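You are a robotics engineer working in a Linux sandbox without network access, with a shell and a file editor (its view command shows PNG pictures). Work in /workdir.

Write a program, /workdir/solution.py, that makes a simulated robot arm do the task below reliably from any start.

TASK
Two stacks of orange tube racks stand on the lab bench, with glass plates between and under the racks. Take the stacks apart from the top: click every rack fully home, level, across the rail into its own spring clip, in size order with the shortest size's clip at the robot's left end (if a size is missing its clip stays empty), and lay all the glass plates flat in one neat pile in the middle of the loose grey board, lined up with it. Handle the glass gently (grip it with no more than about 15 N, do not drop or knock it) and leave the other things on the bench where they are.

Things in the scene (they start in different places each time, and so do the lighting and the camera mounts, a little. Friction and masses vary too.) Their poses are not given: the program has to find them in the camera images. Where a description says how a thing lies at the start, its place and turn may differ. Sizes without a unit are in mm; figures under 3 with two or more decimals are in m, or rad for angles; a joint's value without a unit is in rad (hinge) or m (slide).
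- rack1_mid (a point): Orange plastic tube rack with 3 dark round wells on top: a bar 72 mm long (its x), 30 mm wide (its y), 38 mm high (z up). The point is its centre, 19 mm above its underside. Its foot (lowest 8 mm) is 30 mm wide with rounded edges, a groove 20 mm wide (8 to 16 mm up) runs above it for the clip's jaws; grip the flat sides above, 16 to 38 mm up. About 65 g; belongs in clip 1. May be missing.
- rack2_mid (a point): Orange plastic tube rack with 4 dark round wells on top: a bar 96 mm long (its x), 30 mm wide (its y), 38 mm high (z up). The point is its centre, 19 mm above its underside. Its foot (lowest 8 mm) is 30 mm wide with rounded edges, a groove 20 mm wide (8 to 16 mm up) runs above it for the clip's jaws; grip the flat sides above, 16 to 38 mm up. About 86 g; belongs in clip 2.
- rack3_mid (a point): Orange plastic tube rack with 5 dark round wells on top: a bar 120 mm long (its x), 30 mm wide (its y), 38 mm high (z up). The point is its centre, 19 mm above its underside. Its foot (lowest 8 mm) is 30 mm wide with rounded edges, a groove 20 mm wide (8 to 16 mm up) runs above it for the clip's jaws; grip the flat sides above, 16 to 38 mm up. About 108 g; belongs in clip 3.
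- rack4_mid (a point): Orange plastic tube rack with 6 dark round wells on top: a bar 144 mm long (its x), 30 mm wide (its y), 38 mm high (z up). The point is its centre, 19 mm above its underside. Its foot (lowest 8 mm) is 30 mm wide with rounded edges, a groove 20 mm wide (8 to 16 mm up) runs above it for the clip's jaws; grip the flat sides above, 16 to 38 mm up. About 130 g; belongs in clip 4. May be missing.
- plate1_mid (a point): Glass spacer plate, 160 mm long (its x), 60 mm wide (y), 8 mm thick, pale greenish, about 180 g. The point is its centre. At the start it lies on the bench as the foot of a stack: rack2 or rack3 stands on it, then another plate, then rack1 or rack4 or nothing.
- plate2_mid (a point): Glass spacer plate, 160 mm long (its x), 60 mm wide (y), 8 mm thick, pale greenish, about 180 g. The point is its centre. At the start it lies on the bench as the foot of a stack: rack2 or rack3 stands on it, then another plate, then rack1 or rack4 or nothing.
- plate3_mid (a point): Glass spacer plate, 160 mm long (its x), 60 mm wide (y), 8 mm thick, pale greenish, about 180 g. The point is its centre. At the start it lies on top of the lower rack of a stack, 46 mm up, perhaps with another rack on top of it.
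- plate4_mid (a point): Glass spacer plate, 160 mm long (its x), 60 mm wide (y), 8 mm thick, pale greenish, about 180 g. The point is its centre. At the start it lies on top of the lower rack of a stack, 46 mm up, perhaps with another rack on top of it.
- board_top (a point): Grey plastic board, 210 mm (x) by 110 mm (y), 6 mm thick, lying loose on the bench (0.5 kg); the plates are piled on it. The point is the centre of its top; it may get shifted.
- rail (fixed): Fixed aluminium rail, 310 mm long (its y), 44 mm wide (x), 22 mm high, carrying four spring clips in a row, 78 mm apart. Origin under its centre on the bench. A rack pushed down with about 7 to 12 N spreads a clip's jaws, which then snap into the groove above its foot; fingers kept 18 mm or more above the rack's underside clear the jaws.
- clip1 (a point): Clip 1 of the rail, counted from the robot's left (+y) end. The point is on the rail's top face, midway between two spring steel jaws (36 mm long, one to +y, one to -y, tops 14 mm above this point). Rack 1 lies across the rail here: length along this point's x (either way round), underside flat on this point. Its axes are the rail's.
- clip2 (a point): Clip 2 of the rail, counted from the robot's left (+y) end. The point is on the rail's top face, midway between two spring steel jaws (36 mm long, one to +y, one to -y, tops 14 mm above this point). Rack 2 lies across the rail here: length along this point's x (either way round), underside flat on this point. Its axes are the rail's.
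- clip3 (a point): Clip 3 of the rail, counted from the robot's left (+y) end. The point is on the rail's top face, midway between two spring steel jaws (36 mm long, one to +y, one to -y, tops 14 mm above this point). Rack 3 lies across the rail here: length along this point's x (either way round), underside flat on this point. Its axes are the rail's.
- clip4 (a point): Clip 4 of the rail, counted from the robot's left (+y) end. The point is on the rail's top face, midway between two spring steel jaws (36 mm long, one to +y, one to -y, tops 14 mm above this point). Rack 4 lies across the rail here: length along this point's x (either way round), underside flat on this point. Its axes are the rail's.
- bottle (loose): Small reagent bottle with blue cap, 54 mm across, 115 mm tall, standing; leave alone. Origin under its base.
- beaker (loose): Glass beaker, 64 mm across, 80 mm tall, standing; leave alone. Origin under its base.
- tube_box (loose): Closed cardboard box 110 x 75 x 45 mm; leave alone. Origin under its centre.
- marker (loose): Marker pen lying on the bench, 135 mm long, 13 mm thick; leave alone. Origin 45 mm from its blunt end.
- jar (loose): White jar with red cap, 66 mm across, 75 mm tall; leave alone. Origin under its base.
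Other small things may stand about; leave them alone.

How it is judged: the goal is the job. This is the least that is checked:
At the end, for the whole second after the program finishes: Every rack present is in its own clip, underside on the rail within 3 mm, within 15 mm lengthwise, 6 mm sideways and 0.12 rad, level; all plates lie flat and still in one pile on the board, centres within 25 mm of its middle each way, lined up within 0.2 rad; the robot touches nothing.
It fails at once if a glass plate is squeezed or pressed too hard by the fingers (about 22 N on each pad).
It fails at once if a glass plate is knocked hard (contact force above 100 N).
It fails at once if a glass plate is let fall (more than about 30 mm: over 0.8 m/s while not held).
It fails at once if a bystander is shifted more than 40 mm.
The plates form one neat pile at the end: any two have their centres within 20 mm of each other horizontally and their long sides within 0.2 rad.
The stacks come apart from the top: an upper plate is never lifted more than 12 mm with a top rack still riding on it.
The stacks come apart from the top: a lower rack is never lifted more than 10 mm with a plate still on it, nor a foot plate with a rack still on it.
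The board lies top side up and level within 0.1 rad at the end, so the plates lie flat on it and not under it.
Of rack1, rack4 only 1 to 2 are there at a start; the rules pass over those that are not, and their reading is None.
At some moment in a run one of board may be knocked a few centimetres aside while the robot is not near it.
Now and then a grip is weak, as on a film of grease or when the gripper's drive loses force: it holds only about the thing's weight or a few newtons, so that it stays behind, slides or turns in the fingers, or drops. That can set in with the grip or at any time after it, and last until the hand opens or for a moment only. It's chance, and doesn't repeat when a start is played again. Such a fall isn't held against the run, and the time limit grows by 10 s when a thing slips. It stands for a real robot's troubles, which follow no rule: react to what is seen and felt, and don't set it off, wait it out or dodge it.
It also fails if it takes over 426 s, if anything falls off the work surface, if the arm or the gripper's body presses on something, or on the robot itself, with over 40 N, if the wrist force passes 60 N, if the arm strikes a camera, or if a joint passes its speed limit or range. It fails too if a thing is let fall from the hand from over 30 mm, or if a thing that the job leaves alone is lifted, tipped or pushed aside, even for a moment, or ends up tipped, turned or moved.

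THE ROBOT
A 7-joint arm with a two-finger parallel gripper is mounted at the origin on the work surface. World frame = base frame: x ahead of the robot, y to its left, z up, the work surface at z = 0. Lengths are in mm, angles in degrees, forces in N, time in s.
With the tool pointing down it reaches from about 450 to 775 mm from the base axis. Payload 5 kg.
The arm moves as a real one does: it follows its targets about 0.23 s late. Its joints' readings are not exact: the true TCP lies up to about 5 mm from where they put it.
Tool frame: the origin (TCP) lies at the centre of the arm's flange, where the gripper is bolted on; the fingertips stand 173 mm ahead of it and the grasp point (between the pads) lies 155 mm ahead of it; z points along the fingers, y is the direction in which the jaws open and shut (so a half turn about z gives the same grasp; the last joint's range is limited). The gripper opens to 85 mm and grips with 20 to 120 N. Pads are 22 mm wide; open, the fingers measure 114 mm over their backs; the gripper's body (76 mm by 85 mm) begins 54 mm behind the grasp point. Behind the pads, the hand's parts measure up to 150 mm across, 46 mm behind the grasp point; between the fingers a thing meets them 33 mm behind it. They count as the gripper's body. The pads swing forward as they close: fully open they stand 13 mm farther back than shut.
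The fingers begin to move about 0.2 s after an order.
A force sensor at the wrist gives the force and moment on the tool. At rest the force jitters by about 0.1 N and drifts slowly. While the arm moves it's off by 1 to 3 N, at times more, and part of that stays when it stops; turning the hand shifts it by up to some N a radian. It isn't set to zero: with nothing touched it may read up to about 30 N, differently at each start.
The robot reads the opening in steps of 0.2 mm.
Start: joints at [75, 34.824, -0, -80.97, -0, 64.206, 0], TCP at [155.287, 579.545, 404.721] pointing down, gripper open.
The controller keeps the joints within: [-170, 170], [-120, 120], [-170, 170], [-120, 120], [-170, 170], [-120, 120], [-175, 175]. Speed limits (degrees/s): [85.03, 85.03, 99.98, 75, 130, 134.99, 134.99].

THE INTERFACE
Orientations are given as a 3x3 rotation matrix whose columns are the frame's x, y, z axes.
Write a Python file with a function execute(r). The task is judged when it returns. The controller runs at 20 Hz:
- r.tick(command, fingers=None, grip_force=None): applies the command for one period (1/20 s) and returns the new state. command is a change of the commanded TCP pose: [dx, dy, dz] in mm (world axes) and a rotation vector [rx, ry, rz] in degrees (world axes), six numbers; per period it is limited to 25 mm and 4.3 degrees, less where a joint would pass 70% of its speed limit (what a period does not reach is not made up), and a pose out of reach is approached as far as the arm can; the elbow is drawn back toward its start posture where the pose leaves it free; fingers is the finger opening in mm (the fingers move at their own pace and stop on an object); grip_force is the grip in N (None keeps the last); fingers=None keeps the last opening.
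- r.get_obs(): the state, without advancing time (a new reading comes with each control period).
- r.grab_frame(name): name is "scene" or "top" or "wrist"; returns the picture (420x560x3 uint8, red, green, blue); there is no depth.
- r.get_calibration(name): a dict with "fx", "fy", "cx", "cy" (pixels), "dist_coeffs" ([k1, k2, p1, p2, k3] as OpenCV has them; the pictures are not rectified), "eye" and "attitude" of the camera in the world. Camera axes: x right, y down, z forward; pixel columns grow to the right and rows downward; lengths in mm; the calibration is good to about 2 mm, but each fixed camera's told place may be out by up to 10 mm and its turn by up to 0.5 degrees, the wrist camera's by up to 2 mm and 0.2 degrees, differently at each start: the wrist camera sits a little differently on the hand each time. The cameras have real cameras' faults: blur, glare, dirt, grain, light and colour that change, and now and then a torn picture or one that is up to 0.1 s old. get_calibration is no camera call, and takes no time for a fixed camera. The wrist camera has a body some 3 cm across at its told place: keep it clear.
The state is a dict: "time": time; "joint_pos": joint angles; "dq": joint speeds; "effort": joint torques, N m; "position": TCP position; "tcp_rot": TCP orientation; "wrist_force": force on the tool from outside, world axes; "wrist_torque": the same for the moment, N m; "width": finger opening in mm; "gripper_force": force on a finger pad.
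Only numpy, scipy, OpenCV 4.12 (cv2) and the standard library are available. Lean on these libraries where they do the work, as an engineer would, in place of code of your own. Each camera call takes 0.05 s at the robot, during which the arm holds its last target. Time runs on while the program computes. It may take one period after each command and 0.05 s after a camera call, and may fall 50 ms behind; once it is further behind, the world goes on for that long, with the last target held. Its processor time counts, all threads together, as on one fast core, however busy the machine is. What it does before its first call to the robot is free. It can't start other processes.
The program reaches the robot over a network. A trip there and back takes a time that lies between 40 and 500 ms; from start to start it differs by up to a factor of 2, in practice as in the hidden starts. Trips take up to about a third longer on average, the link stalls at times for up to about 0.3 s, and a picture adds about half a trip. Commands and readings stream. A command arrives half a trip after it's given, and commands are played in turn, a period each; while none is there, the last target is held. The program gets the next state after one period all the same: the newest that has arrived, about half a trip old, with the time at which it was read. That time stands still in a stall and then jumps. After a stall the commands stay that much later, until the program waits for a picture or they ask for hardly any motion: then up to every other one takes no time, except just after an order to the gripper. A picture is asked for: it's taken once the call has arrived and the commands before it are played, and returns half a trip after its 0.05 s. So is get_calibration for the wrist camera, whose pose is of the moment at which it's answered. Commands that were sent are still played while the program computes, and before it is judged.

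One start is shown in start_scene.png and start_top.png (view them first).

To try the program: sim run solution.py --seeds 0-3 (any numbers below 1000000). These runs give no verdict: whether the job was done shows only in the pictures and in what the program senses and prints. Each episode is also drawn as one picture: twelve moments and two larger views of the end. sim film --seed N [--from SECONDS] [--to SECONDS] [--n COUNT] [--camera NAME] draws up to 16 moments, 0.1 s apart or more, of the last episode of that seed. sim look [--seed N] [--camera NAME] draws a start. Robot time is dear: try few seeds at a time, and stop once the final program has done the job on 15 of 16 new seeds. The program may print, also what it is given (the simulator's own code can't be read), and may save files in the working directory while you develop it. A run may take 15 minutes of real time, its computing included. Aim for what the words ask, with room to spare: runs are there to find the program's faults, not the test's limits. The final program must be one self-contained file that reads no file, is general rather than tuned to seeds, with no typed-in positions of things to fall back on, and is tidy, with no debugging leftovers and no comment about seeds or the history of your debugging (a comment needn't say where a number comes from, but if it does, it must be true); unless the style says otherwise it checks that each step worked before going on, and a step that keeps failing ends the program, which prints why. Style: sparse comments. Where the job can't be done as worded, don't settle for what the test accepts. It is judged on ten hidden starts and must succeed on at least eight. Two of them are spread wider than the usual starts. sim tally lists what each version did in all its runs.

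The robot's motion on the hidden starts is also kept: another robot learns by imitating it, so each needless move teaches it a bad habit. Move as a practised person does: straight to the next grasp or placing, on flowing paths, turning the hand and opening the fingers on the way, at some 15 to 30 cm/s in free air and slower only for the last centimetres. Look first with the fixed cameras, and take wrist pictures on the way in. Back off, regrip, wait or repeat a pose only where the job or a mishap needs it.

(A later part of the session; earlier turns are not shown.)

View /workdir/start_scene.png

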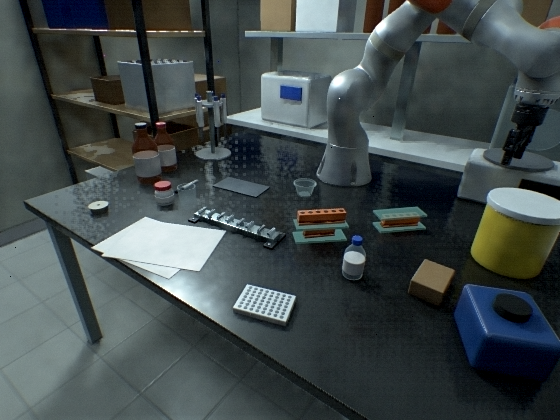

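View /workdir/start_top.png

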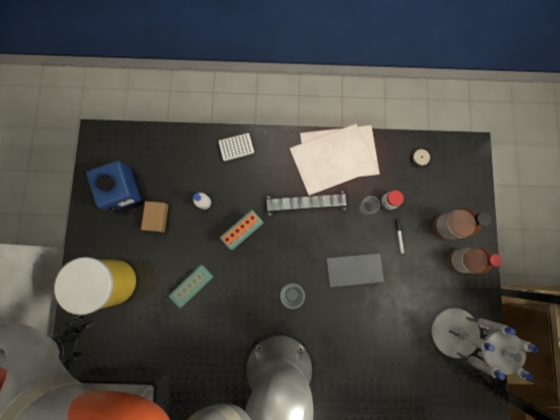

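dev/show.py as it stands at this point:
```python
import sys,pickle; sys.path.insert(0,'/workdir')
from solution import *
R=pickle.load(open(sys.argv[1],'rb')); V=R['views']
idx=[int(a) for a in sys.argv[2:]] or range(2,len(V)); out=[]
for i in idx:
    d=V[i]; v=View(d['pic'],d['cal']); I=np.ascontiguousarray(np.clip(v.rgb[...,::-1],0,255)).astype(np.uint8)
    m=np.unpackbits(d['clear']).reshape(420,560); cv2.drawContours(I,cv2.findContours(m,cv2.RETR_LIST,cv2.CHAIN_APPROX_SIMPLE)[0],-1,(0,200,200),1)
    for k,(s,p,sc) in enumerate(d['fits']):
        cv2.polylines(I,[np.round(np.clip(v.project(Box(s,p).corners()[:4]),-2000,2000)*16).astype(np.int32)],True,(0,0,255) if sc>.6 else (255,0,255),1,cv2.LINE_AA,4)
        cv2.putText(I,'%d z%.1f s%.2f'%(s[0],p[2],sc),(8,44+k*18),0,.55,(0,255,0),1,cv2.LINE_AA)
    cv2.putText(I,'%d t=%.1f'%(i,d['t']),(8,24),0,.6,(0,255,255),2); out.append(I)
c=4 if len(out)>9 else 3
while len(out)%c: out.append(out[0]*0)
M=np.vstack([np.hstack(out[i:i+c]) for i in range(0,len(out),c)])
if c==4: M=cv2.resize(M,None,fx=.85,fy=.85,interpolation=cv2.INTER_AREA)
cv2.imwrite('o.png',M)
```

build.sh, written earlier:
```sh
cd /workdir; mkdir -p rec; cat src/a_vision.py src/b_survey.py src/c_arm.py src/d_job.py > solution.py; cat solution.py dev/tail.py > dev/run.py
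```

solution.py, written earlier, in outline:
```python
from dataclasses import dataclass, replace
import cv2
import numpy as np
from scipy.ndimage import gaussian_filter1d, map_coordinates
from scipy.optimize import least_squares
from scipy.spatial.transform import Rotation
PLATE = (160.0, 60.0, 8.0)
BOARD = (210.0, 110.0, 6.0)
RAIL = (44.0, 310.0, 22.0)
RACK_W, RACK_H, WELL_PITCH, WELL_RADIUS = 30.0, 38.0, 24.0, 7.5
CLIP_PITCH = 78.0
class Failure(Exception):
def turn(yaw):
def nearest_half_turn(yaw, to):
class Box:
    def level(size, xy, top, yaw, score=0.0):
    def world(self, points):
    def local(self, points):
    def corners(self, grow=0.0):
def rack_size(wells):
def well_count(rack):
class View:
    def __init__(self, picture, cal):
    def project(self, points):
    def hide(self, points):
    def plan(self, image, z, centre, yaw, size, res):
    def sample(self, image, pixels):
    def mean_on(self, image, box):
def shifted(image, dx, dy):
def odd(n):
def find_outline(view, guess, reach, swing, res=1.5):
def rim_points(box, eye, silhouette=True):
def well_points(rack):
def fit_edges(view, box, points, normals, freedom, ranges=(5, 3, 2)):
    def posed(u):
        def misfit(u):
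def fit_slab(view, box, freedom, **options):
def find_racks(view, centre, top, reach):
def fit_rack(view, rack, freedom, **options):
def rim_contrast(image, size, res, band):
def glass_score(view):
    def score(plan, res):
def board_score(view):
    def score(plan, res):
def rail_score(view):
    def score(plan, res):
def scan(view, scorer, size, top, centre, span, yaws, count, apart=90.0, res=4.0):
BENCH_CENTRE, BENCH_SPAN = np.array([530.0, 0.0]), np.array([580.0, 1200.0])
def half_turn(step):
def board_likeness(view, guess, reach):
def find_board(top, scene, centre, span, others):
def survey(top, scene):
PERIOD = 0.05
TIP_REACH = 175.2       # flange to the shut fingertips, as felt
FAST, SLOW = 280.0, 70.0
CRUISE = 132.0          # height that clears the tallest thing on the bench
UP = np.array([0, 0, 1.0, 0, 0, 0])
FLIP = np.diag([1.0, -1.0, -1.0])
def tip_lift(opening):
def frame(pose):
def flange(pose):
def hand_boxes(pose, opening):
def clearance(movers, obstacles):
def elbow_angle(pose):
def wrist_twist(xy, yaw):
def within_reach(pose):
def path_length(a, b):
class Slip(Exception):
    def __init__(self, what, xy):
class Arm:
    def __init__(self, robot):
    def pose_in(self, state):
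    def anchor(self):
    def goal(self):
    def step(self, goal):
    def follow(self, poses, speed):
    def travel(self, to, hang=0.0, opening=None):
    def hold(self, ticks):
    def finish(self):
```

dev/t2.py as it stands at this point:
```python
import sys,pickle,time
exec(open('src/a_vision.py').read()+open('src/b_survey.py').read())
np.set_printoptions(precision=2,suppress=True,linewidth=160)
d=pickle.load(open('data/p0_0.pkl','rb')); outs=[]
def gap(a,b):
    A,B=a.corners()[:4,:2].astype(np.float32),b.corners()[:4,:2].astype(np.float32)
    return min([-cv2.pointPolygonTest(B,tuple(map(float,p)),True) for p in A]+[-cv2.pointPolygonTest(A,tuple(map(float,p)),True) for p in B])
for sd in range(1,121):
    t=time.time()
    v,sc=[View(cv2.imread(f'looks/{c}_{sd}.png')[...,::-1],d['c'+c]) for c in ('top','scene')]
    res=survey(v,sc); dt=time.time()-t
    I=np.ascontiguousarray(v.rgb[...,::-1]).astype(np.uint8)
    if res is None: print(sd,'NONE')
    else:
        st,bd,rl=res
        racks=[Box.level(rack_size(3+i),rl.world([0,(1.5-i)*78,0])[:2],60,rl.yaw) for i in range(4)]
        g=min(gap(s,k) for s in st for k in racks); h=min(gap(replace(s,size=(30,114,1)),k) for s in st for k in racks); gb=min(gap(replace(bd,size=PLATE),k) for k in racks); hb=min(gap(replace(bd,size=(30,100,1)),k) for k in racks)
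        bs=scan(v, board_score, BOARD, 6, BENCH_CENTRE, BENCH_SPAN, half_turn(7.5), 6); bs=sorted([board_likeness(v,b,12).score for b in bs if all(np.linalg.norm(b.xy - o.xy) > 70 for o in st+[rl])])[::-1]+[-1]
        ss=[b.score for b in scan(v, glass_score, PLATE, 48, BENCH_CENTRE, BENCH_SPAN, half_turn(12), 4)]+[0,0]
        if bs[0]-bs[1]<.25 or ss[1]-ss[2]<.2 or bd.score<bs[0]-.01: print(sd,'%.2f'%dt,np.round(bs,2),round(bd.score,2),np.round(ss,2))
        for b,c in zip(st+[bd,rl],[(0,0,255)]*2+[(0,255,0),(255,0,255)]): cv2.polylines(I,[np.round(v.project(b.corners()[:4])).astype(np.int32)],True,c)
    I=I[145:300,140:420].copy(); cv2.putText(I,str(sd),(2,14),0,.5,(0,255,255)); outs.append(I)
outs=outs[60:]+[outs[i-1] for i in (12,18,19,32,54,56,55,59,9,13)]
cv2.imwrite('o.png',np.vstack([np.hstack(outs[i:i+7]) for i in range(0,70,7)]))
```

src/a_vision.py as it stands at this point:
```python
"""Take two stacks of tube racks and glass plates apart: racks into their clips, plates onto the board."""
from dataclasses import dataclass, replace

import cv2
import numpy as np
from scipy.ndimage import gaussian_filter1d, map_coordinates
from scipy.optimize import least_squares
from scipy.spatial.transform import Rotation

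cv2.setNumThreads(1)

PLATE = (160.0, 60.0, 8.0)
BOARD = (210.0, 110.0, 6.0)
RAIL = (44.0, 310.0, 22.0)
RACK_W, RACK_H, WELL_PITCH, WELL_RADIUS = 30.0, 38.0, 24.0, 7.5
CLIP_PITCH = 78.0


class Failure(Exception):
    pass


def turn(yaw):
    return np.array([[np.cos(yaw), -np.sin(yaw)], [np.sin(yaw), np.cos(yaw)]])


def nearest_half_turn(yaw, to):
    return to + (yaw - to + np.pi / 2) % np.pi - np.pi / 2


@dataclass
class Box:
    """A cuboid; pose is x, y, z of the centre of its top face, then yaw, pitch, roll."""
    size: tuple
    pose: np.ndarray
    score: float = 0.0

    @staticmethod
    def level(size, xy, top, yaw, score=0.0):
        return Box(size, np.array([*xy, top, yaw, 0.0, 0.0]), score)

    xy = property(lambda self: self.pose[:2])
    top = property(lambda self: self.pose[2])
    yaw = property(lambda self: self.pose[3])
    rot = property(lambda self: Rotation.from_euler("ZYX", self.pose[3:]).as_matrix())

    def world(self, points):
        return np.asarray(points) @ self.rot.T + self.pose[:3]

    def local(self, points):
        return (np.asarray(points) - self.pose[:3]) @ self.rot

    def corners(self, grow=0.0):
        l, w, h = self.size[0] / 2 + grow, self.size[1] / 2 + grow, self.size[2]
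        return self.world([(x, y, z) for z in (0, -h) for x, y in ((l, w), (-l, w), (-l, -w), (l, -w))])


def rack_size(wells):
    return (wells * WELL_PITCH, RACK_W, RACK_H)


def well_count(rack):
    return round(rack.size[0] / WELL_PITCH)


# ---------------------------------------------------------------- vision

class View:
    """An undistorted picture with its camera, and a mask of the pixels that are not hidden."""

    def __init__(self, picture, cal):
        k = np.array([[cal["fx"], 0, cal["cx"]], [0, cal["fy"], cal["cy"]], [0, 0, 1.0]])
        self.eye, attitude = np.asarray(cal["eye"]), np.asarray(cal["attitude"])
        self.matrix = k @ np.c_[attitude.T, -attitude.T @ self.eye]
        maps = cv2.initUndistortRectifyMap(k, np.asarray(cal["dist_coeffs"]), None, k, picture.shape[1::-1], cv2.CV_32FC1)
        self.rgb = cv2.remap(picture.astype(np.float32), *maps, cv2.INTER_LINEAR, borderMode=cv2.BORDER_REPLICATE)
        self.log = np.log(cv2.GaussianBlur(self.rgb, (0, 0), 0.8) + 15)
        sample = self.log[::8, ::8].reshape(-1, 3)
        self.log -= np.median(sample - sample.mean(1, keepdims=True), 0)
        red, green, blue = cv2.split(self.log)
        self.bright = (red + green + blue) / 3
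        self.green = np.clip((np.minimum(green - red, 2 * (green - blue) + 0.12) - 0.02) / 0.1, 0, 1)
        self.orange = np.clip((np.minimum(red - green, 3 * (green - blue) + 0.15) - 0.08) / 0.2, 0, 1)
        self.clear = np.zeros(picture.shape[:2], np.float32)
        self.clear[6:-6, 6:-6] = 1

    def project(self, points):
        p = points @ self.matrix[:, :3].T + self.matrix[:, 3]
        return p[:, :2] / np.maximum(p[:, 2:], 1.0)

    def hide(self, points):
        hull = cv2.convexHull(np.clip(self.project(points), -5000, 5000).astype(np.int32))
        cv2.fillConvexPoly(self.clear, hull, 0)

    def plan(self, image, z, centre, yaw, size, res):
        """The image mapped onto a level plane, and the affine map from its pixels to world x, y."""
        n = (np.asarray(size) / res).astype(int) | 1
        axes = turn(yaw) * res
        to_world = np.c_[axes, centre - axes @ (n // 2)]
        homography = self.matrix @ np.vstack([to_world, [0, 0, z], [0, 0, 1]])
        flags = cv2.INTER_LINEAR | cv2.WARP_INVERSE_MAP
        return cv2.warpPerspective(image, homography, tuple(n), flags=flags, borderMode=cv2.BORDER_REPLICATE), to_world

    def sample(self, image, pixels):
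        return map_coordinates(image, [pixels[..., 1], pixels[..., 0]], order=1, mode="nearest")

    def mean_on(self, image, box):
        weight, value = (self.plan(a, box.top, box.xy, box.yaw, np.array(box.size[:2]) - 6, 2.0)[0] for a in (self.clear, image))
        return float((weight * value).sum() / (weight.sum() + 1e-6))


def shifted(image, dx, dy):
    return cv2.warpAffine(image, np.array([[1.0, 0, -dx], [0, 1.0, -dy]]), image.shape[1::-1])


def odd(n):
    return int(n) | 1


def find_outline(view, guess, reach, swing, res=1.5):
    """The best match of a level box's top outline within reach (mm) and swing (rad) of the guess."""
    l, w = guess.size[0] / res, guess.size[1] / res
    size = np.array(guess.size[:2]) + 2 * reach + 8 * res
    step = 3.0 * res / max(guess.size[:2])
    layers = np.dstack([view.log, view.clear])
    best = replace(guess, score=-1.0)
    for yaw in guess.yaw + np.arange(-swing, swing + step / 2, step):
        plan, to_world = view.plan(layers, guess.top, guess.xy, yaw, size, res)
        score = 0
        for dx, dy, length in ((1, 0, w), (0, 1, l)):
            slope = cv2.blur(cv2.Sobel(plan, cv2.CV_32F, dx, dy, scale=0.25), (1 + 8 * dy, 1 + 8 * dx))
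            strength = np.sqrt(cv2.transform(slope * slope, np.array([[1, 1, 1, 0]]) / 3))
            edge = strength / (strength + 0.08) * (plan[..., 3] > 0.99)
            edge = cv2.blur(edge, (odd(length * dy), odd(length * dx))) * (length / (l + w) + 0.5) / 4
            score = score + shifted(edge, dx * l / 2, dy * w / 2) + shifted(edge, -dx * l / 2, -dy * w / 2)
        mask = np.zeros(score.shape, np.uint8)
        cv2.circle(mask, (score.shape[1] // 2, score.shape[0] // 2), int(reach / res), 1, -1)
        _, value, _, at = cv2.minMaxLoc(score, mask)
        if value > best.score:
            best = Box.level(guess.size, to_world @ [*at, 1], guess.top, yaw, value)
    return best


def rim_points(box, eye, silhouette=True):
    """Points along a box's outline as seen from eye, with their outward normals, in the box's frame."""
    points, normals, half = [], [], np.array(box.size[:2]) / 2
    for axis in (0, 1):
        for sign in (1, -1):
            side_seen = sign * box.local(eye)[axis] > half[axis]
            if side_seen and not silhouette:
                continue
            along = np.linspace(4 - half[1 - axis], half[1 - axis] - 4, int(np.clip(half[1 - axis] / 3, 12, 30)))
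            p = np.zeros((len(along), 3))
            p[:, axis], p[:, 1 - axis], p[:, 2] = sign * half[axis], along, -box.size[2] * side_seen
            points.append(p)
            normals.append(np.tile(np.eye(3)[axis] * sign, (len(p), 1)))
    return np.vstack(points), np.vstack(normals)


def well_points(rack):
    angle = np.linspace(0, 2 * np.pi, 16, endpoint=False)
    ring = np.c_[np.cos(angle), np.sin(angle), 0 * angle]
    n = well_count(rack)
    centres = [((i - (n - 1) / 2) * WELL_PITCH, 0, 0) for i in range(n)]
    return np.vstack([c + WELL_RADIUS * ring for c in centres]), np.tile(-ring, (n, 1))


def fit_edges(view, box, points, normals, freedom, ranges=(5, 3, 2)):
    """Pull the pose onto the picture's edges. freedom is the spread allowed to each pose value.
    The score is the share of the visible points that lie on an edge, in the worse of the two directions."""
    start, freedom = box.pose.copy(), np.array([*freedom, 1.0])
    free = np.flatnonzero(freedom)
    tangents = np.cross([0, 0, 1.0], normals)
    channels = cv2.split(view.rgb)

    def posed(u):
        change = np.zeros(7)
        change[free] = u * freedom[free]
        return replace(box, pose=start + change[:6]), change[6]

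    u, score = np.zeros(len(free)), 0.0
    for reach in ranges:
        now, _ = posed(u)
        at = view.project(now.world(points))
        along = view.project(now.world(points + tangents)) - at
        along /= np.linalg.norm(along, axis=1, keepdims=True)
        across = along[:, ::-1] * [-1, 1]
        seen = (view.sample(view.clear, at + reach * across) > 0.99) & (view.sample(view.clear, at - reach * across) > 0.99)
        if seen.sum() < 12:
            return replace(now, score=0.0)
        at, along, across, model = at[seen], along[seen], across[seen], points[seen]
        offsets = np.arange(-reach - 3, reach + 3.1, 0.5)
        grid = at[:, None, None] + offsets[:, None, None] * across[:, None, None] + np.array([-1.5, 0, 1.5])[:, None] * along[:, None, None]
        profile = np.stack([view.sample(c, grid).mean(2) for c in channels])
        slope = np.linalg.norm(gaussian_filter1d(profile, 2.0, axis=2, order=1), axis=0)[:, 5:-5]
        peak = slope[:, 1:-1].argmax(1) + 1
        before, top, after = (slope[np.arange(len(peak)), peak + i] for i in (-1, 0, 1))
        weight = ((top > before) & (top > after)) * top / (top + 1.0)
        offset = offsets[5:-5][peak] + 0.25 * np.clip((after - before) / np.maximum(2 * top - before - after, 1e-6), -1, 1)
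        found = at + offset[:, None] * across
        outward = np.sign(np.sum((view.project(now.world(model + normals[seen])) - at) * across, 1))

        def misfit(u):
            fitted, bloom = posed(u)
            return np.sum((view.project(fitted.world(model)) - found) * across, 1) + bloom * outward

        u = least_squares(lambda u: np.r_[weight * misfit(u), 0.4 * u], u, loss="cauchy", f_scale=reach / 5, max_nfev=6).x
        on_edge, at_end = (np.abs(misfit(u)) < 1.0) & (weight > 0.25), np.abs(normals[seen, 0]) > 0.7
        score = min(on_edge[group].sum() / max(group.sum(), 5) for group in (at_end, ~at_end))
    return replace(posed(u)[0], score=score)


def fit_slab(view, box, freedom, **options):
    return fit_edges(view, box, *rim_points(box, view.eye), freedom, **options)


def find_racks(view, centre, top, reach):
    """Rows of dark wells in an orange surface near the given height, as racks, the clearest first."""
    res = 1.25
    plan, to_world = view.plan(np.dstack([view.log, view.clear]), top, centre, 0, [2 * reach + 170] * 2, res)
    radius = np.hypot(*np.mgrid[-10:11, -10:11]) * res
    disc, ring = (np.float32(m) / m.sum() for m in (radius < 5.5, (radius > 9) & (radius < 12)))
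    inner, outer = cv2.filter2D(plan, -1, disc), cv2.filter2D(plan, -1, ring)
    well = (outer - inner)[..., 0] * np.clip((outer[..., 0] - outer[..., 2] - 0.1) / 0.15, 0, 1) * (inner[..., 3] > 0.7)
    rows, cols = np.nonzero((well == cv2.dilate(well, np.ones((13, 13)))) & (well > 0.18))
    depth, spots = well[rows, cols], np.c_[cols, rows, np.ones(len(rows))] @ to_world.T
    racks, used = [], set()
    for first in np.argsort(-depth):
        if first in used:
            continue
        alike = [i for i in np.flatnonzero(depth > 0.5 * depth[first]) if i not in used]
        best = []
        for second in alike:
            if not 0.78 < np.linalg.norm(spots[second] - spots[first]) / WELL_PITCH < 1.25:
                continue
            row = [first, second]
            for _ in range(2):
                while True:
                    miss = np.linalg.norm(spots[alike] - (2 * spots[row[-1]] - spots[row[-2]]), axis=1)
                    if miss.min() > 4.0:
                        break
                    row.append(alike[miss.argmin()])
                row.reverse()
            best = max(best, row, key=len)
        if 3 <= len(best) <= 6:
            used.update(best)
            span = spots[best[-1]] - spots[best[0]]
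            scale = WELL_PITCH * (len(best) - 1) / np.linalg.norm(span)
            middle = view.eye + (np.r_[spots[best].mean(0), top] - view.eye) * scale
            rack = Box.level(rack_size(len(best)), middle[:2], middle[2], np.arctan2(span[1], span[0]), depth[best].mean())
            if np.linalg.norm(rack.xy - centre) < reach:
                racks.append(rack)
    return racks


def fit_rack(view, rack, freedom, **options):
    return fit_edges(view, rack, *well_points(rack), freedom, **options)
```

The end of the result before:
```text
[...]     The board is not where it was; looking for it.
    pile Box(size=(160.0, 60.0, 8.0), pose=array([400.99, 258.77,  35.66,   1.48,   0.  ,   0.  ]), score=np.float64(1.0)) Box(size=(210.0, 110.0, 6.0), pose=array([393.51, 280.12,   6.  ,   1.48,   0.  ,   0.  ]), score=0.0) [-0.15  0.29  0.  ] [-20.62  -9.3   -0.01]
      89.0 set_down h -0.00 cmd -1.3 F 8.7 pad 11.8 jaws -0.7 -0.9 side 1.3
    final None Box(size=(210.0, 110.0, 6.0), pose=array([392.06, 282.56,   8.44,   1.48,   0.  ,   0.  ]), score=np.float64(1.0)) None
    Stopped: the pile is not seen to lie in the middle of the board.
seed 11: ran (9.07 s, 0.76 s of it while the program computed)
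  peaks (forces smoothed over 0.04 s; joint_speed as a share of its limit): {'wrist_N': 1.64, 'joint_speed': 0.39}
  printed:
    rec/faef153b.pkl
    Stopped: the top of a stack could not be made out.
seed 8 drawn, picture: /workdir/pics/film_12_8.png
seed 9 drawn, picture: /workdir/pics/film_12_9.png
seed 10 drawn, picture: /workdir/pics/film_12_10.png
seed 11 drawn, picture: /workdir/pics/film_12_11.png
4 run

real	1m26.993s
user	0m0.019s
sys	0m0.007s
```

```bash
cd /workdir; python dev/show.py rec/f9d6c5a6.pkl 2 3 4; cp o.png o1.png;  python dev/show.py rec/faef153b.pkl 2 3 4; cp o.png o2.png; python dev/show.py rec/a47b58aa.pkl 5 6 7 8 9 10; python -c "
import cv2,numpy as np
cv2.imwrite('o1.png',np.vstack([cv2.imread(f) for f in ('o1.png','o2.png','o.png')]))"; python dev/show.py rec/03825791.pkl
```

View /workdir/o1.png

View /workdir/o.png

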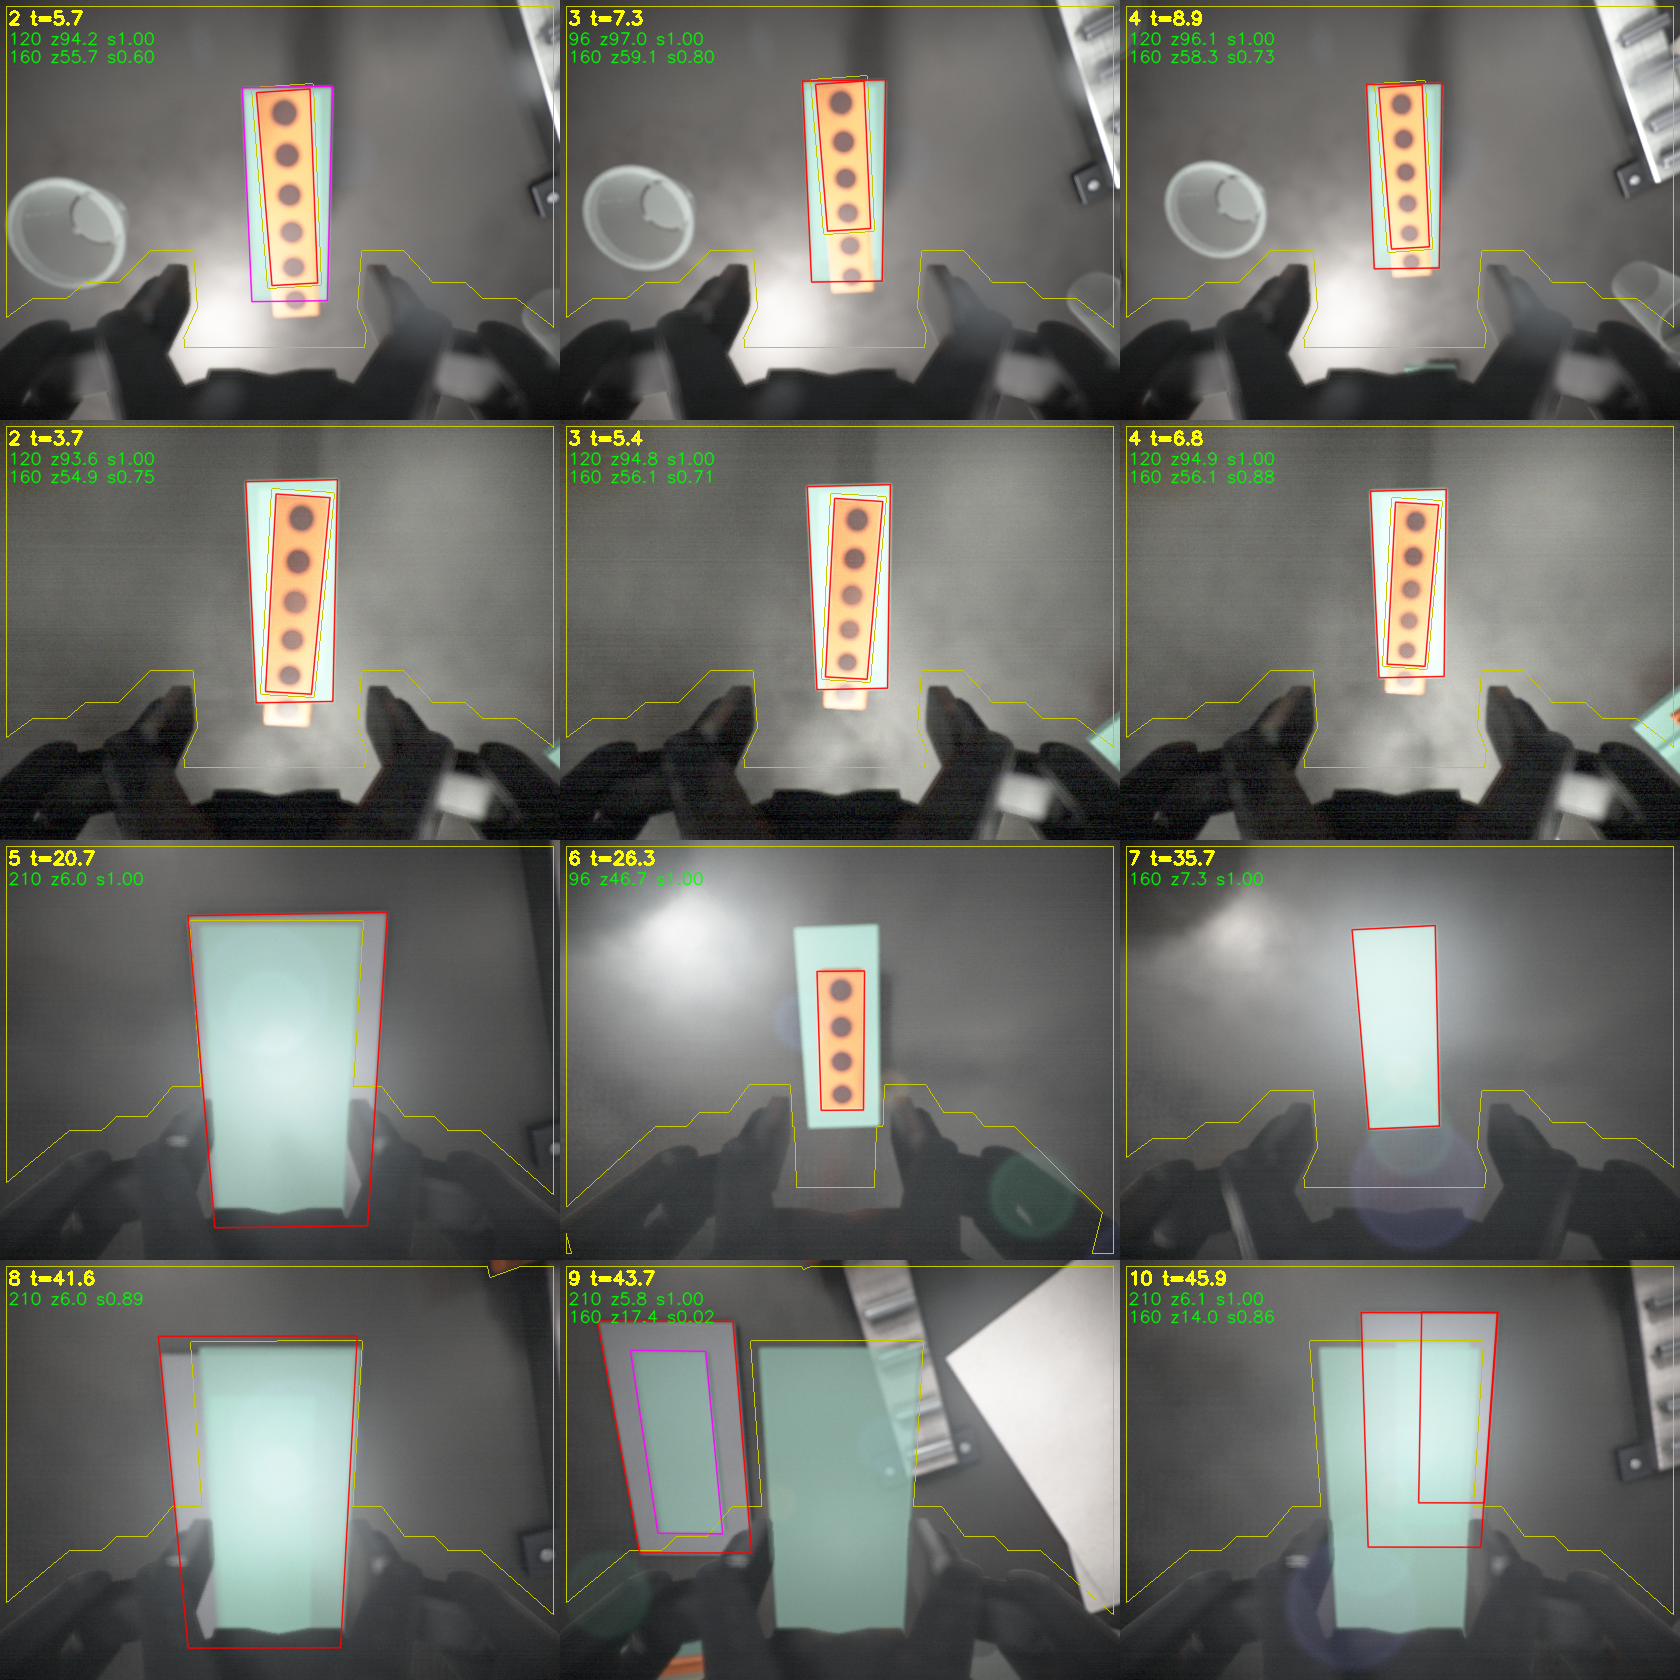

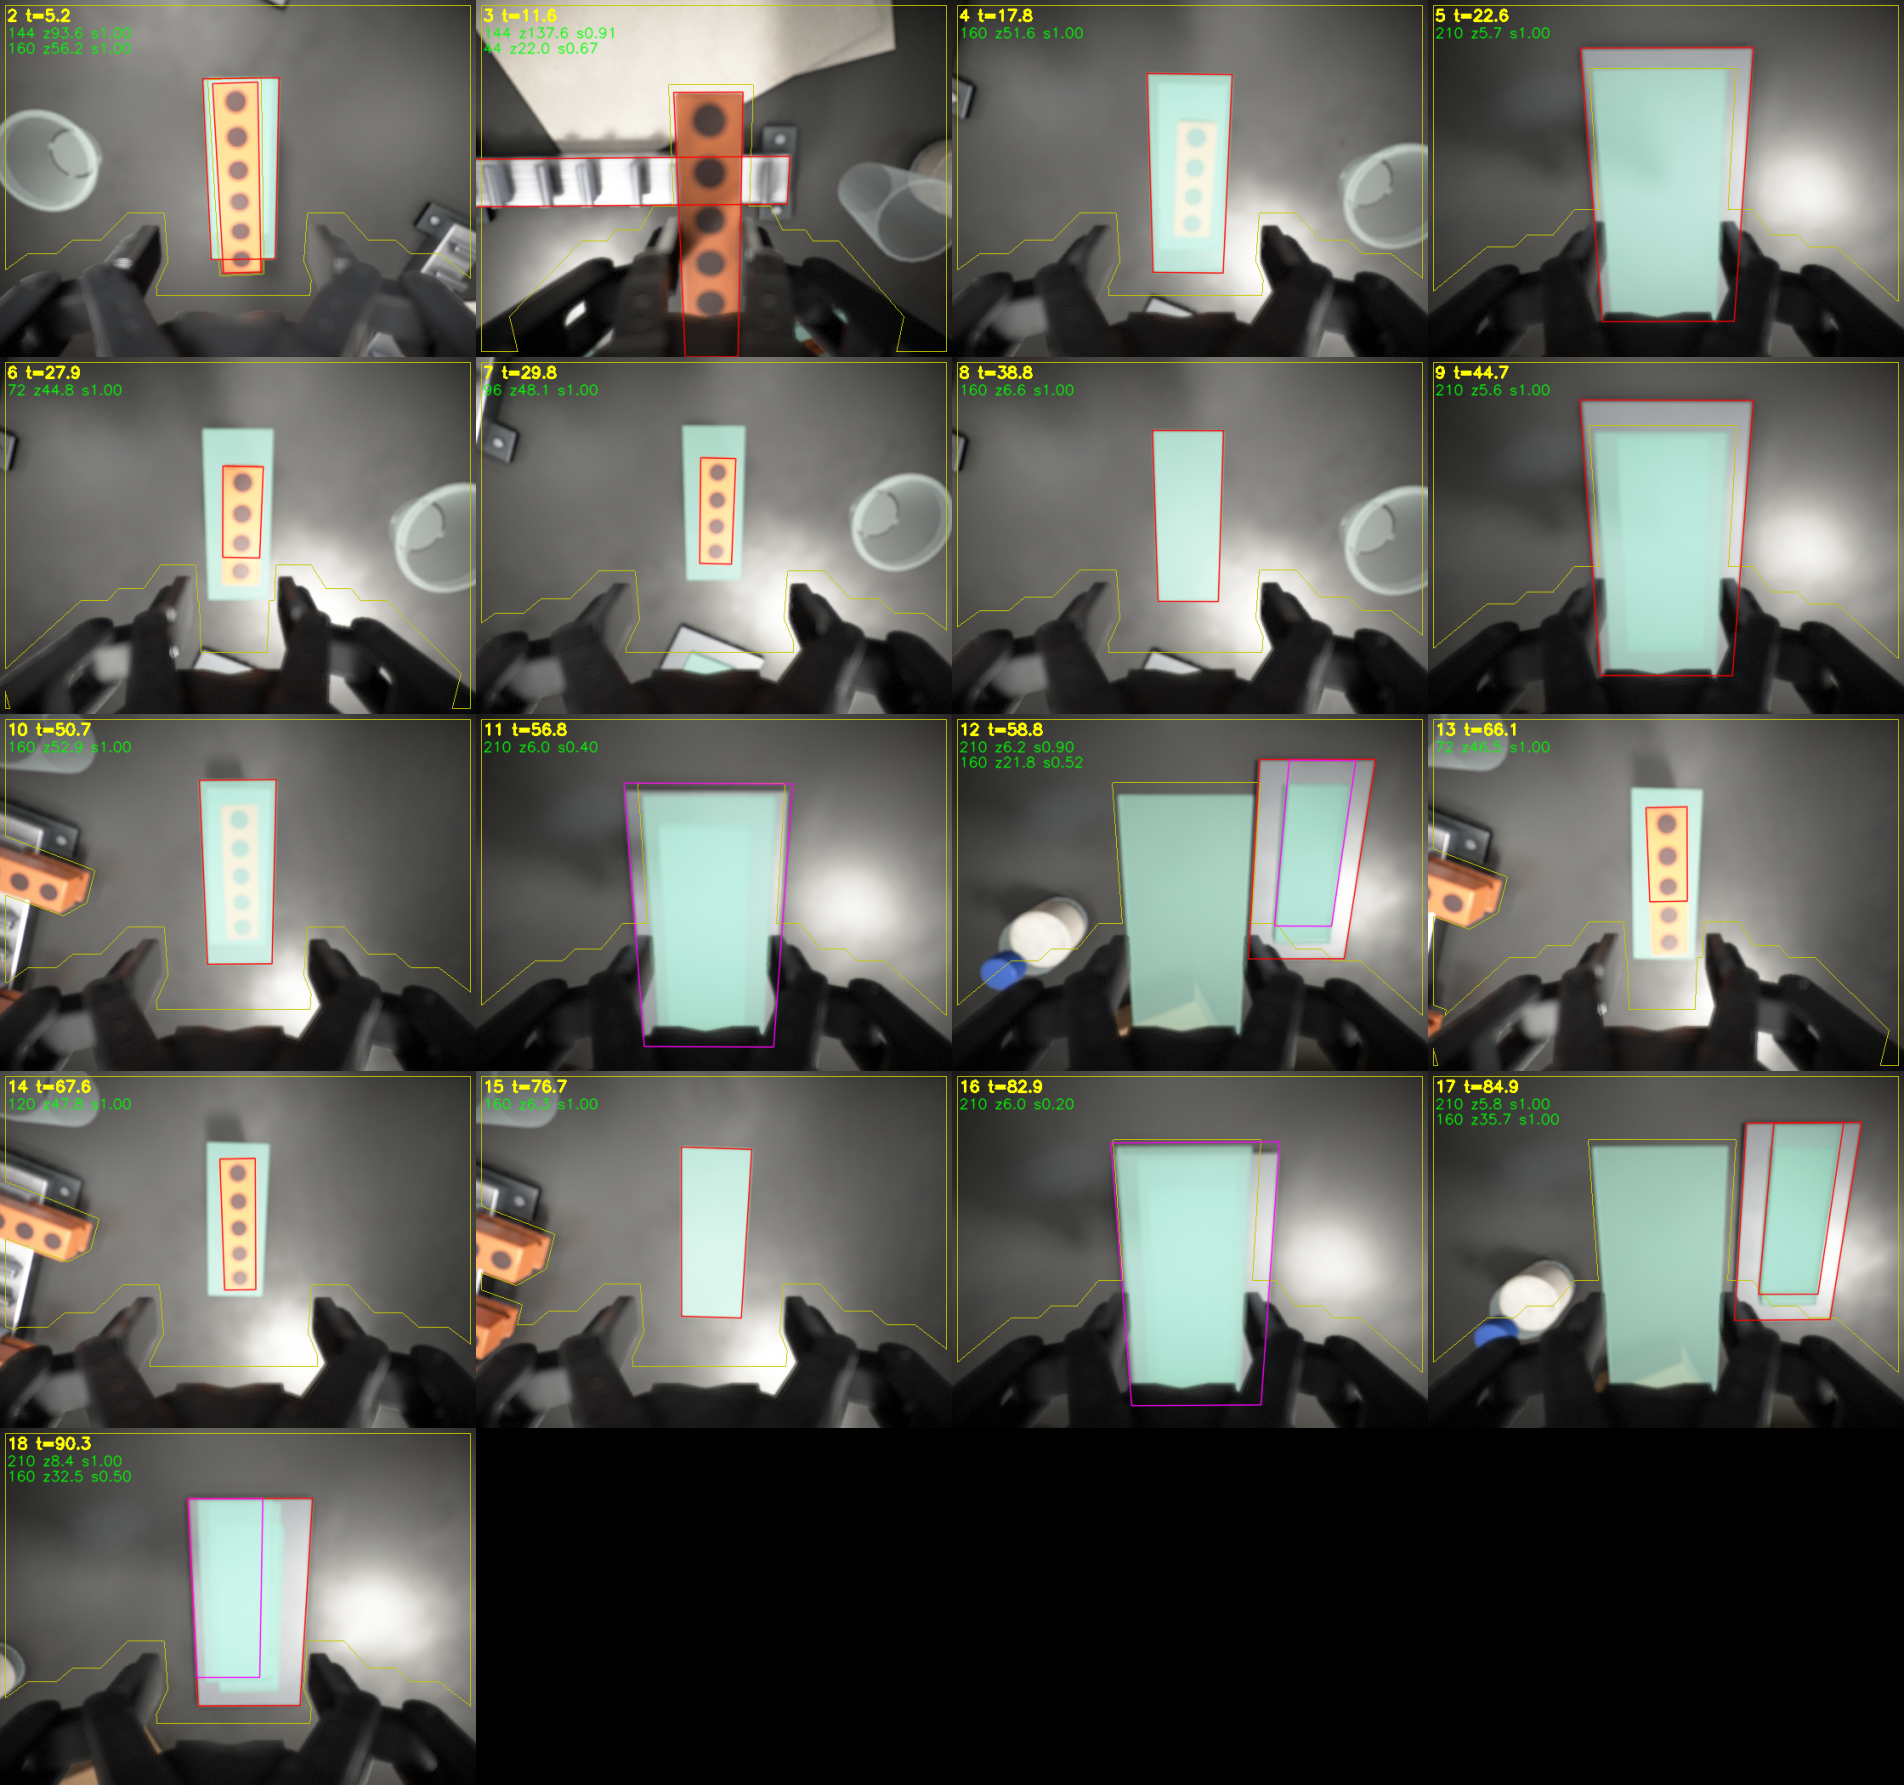

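```bash
cd /workdir; python - <<'E'
def sub(f,a,b):
    s=open(f).read(); assert a in s,a; open(f,'w').write(s.replace(a,b))
A='src/a_vision.py'
s=open(A).read()
i=s.index('def find_racks('); j=s.index('def fit_rack(')
s=s[:i]+'''def well_contrast(plan, res):
    """How much darker a well-sized disc is than the ring round it, and the ring's colour."""
    radius = np.hypot(*np.mgrid[-10:11, -10:11]) * res
    disc, ring = (cv2.filter2D(plan, -1, np.float32(m) / m.sum()) for m in (radius < 5.5, (radius > 9) & (radius < 12)))
    return (ring - disc)[..., 0], ring


def well_rows(view, centre, top, reach, res=1.25):
    """Rows of two or more clear wells in an orange surface near the given height."""
    plan, to_world = view.plan(np.dstack([view.log, view.clear]), top, centre, 0, [2 * reach + 170] * 2, res)
    dark, ring = well_contrast(plan, res)
    dark *= np.clip((ring[..., 0] - ring[..., 2] - 0.08) / 0.12, 0, 1) * (ring[..., 3] > 0.7)
    rows, cols = np.nonzero((dark == cv2.dilate(dark, np.ones((13, 13)))) & (dark > 0.14))
    depth, spots = dark[rows, cols], np.c_[cols, rows, np.ones(len(rows))] @ to_world.T
    left = list(np.argsort(-depth))
    while left:
        alike, best = [i for i in left if depth[i] > 0.4 * depth[left[0]]], left[:1]
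        for second in alike:
            if 0.78 < np.linalg.norm(spots[second] - spots[left[0]]) / WELL_PITCH < 1.25:
                row = [left[0], second]
                for _ in range(2):
                    while (miss := np.linalg.norm(spots[alike] - 2 * spots[row[-1]] + spots[row[-2]], axis=1)).min() < 3.5:
                        row.append(alike[miss.argmin()])
                    row.reverse()
                best = max(best, row, key=len)
        left = [i for i in left if i not in best]
        if 2 <= len(best) <= 6:
            yield spots[best]


def whole_rack(view, row, counts, res=1.2):
    """The rack that a row of wells belongs to. Glare can hide wells, so faint ones and the rack's ends are weighed too."""
    slot, known = round(WELL_PITCH / res), well_count(row)
    plan, _ = view.plan(np.dstack([view.log, view.clear]), row.top, row.xy, row.yaw, (14 * WELL_PITCH, 50), res)
    middle = plan.shape[0] // 2
    dark = well_contrast(plan, res)[0][middle - 1:middle + 2].max(0).clip(0)
    wells = maximum_filter1d(dark / (dark + 0.05), 3)
    step = np.linalg.norm(cv2.Sobel(plan[..., :3], cv2.CV_32F, 1, 0, scale=0.25), axis=2)
    step = np.minimum(step[middle - 10:middle - 3].mean(0), step[middle + 4:middle + 11].mean(0))
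    ends = maximum_filter1d(step / (step + 0.08), 5)
    hidden = plan[middle, :, 3] < 0.5
    wells[hidden], ends[hidden] = 0.4, 0.4
    options = []
    for count in counts:
        for before in range(count - known + 1):
            shift = (count - known) / 2 - before
            start = round(plan.shape[1] // 2 + (shift - count / 2) * slot)
            borders = ends[start:start + count * slot + 1:slot]
            score = np.sum(wells[start + slot // 2:start + count * slot:slot] - 0.4) + borders[0] + borders[-1] - np.sum((borders[1:-1] - 0.4).clip(0))
            options.append(Box(rack_size(count), np.r_[row.world([shift * WELL_PITCH, 0, 0]), row.pose[3:]], score))
    return max(options, key=lambda rack: rack.score, default=None)


def find_racks(view, centre, top, reach, counts, pitch=0.0):
    """Upright racks with any of the given numbers of wells; pitch is the slant they may have."""
    racks = []
    for spots in well_rows(view, centre, top, reach):
        span = spots[-1] - spots[0]
        middle = view.eye + (np.r_[spots.mean(0), top] - view.eye) * WELL_PITCH * (len(spots) - 1) / np.linalg.norm(span)
        row = fit_rack(view, Box.level(rack_size(len(spots)), middle[:2], middle[2], np.arctan2(span[1], span[0])), (5, 5, 10, 0.1, 0, 0))
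        rack = whole_rack(view, row, counts) if row.score > 0.5 or pitch else None
        if rack and np.linalg.norm(rack.xy - centre) < reach:
            rack = fit_rack(view, rack, (5, 5, 10, 0.1, pitch, 0), ranges=(4, 3, 2))
            if rack.score > 0.45 and all(np.linalg.norm(rack.pose[:3] - other.pose[:3]) > 25 for other in racks):
                racks.append(rack)
    return racks


'''+s[j:]
open(A,'w').write(s)
sub(A,"gaussian_filter1d, map_coordinates","gaussian_filter1d, map_coordinates, maximum_filter1d")
sub(A,"        self.clear = np.zeros(","""        smooth = cv2.GaussianBlur(self.rgb, (0, 0), 1.0)
        self.grain = max(0.3, *(np.median(np.linalg.norm(np.diff(smooth, axis=a)[::5, ::5], axis=2)) / 2 for a in (0, 1)))
        self.clear = np.zeros(""")
sub(A,"* top / (top + 1.0)","* top / (top + 2.5 * view.grain)")
sub(A,"(weight > 0.25)","(weight > 0.5)")
sub(A,"max(group.sum(), 5)","max(group.sum(), 7)")
sub(A,"along = np.linspace(4 - half[1 - axis], half[1 - axis] - 4, int(np.clip(half[1 - axis] / 3, 12, 30)))","along = np.linspace(2 - half[1 - axis], half[1 - axis] - 2, int(np.clip(half[1 - axis] / 1.2, 16, 44)))")
E
sh dev/build.sh; cat > dev/t3.py <<'E'
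import sys,pickle,glob,time; sys.path.insert(0,'/workdir')
import solution as S
from solution import *
np.set_printoptions(precision=2,suppress=True,linewidth=170)
def load(d):
    v=View(d['pic'],d['cal']); v.clear=np.unpackbits(d['clear']).reshape(420,560).astype(np.float32); return v
if __name__=='__main__':
  for f in sorted(glob.glob('rec/*.pkl')):
    R=pickle.load(open(f,'rb'))
    for i,d in enumerate(R['views']):
        if i<2 or not d['fits']: continue
        v=load(d); s,p,sc=d['fits'][0]
        if s[1]==30 and p[2]<110:
            v.clear[:]=1; t=time.time()
            print(f,i,'grain %.2f'%v.grain,[(r.size[0],round(r.top,1),round(r.score,2)) for r in find_racks(v,p[:2],92 if p[2]>70 else 46,75,(3,4,5,6))],'%.2f'%(time.time()-t))
        for s,p,sc in d['fits']:
            if s==BOARD:
                t=time.time(); b=fit_slab(v,find_outline(v,Box.level(BOARD,p[:2]+[10,-10],6,p[3]),50,.2),(5,5,1,.05,0,0)); print(f,i,'   board',b.pose[:4],round(b.score,2),'was',p[:2],'%.2f'%(time.time()-t))
            if s==PLATE and p[2]<60:
                b=fit_slab(v,Box(s,p),(5,5,5,.1,0,0)); print(f,i,'      plate',b.pose[:4],round(b.score,2))
            if s==RAIL:
                b=Box(s,p); b=fit_edges(v,b,*rim_points(b,v.eye,False),(5,5,1,.05,0,0)); print(f,i,'      rail',b.pose[:4],round(b.score,2))
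E
python dev/t3.py
```

```text
rec/03825791.pkl 2 grain 0.31 [(144.0, np.float64(93.6), np.float64(1.0))] 0.07
rec/03825791.pkl 2       plate [440.16   3.39  56.45   1.94] 0.74
rec/03825791.pkl 3       rail [ 671.04 -133.56   21.99   -0.07] 0.78
rec/03825791.pkl 4       plate [439.34   8.    51.56   1.93] 1.0
rec/03825791.pkl 5    board [383.71 265.18   5.59   1.48] 1.0 was [383.71 265.17] 0.04
rec/03825791.pkl 6 grain 0.33 [(96.0, np.float64(44.6), np.float64(1.0))] 0.05
rec/03825791.pkl 7 grain 0.34 [(96.0, np.float64(48.2), np.float64(1.0))] 0.05
rec/03825791.pkl 8       plate [439.48   9.48   6.53   1.92] 0.98
rec/03825791.pkl 9    board [383.09 266.35   5.41   1.48] 1.0 was [383.08 266.37] 0.04
rec/03825791.pkl 10       plate [ 454.7  -301.91   52.88    1.88] 1.0
rec/03825791.pkl 11    board [389.65 276.77   5.43   1.48] 0.02 was [388.92 281.13] 0.03
rec/03825791.pkl 12    board [394.82 280.24   8.59   1.48] 1.0 was [393.81 280.24] 0.03
rec/03825791.pkl 12       plate [397.4  258.95  29.12   1.48] 0.53
rec/03825791.pkl 13 grain 0.36 [(120.0, np.float64(46.0), np.float64(1.0))] 0.09
rec/03825791.pkl 14 grain 0.36 [(120.0, np.float64(47.8), np.float64(1.0))] 0.08
rec/03825791.pkl 15       plate [ 453.34 -297.48    6.27    1.85] 1.0
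rec/03825791.pkl 16    board [391.22 276.31   6.     1.48] 0.0 was [391.22 276.71] 0.03
rec/03825791.pkl 17    board [393.48 280.12   5.78   1.48] 1.0 was [393.51 280.12] 0.04
rec/03825791.pkl 17       plate [401.05 258.75  35.8    1.48] 1.0
rec/03825791.pkl 18    board [392.06 282.54   8.56   1.48] 1.0 was [392.06 282.56] 0.04
rec/03825791.pkl 18       plate [410.76 258.04  32.88   1.48] 0.5
rec/a47b58aa.pkl 2 grain 0.42 [(72.0, np.float64(93.4), np.float64(1.0))] 0.05
rec/a47b58aa.pkl 2       plate [332.25 327.96  54.59   0.62] 1.0
rec/a47b58aa.pkl 3       rail [623.06 -30.64  22.     0.08] 0.71
rec/a47b58aa.pkl 4       plate [327.87 331.58  53.61   0.63] 1.0
rec/a47b58aa.pkl 5    board [441.91 -99.14   6.25   1.32] 1.0 was [442.15 -99.05] 0.04
rec/a47b58aa.pkl 6 grain 0.43 [(96.0, np.float64(46.7), np.float64(1.0))] 0.05
rec/a47b58aa.pkl 7       plate [326.86 330.37   7.3    0.68] 1.0
rec/a47b58aa.pkl 8    board [436.92 -76.69   6.17   1.27] 0.05 was [ 427.6  -109.34] 0.04
rec/a47b58aa.pkl 9    board [ 424.33 -116.87    5.66    1.32] 1.0 was [ 424.39 -116.89] 0.04
rec/a47b58aa.pkl 9       plate [ 429.15 -117.19   14.8     1.32] 1.0
rec/a47b58aa.pkl 10    board [ 425.26 -115.55    6.23    1.32] 1.0 was [ 425.23 -115.56] 0.03
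rec/a47b58aa.pkl 10       plate [454.24 -97.9   13.69   1.32] 0.86
rec/cbbe6701.pkl 2 grain 0.31 [(72.0, np.float64(93.4), np.float64(1.0))] 0.07
rec/cbbe6701.pkl 2       plate [492.14 297.57  54.15   2.58] 1.0
rec/cbbe6701.pkl 3       rail [ 600.76 -104.35   22.     -0.09] 0.77
rec/cbbe6701.pkl 4       plate [489.88 300.61  56.05   2.56] 1.0
rec/cbbe6701.pkl 5    board [ 436.66 -328.41    6.09    1.57] 1.0 was [ 436.64 -328.41] 0.04
rec/cbbe6701.pkl 6 grain 0.40 [(96.0, np.float64(46.4), np.float64(1.0))] 0.07
rec/cbbe6701.pkl 7       plate [491.69 303.43   6.9    2.6 ] 1.0
rec/cbbe6701.pkl 8    board [ 436.25 -328.27    6.29    1.57] 1.0 was [ 436.23 -328.27] 0.04
rec/cbbe6701.pkl 9       plate [471.59  31.03  53.87   1.96] 1.0
rec/cbbe6701.pkl 10    board [ 436.22 -329.99    5.88    1.57] 1.0 was [ 436.19 -329.98] 0.03
rec/cbbe6701.pkl 11 grain 0.45 [(120.0, np.float64(46.4), np.float64(1.0))] 0.11
rec/cbbe6701.pkl 12       plate [470.29  28.88   7.16   1.94] 1.0
rec/cbbe6701.pkl 13    board [ 436.22 -330.17    6.05    1.57] 1.0 was [ 436.19 -330.14] 0.03
rec/cbbe6701.pkl 14       plate [ 436.92 -330.14   33.43    1.56] 0.0
rec/f9d6c5a6.pkl 2 grain 0.33 [(144.0, np.float64(94.1), np.float64(1.0))] 0.05
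rec/f9d6c5a6.pkl 2       plate [440.95 -96.08  55.72   1.17] 0.72
rec/f9d6c5a6.pkl 3 grain 0.34 [(144.0, np.float64(96.9), np.float64(1.0))] 0.05
rec/f9d6c5a6.pkl 3       plate [441.59 -89.92  59.05   1.17] 0.74
rec/f9d6c5a6.pkl 4 grain 0.36 [(144.0, np.float64(96.2), np.float64(1.0))] 0.05
rec/f9d6c5a6.pkl 4       plate [441.76 -89.98  57.9    1.17] 0.72
rec/faef153b.pkl 2 grain 0.59 [(144.0, np.float64(93.3), np.float64(1.0))] 0.05
rec/faef153b.pkl 2       plate [408.05 253.12  54.87   0.78] 0.72
rec/faef153b.pkl 3 grain 0.61 [(144.0, np.float64(94.6), np.float64(1.0))] 0.05
rec/faef153b.pkl 3       plate [407.37 254.15  56.13   0.78] 0.72
rec/faef153b.pkl 4 grain 0.63 [(144.0, np.float64(94.8), np.float64(1.0))] 0.05
rec/faef153b.pkl 4       plate [407.41 254.16  56.11   0.78] 0.8
```

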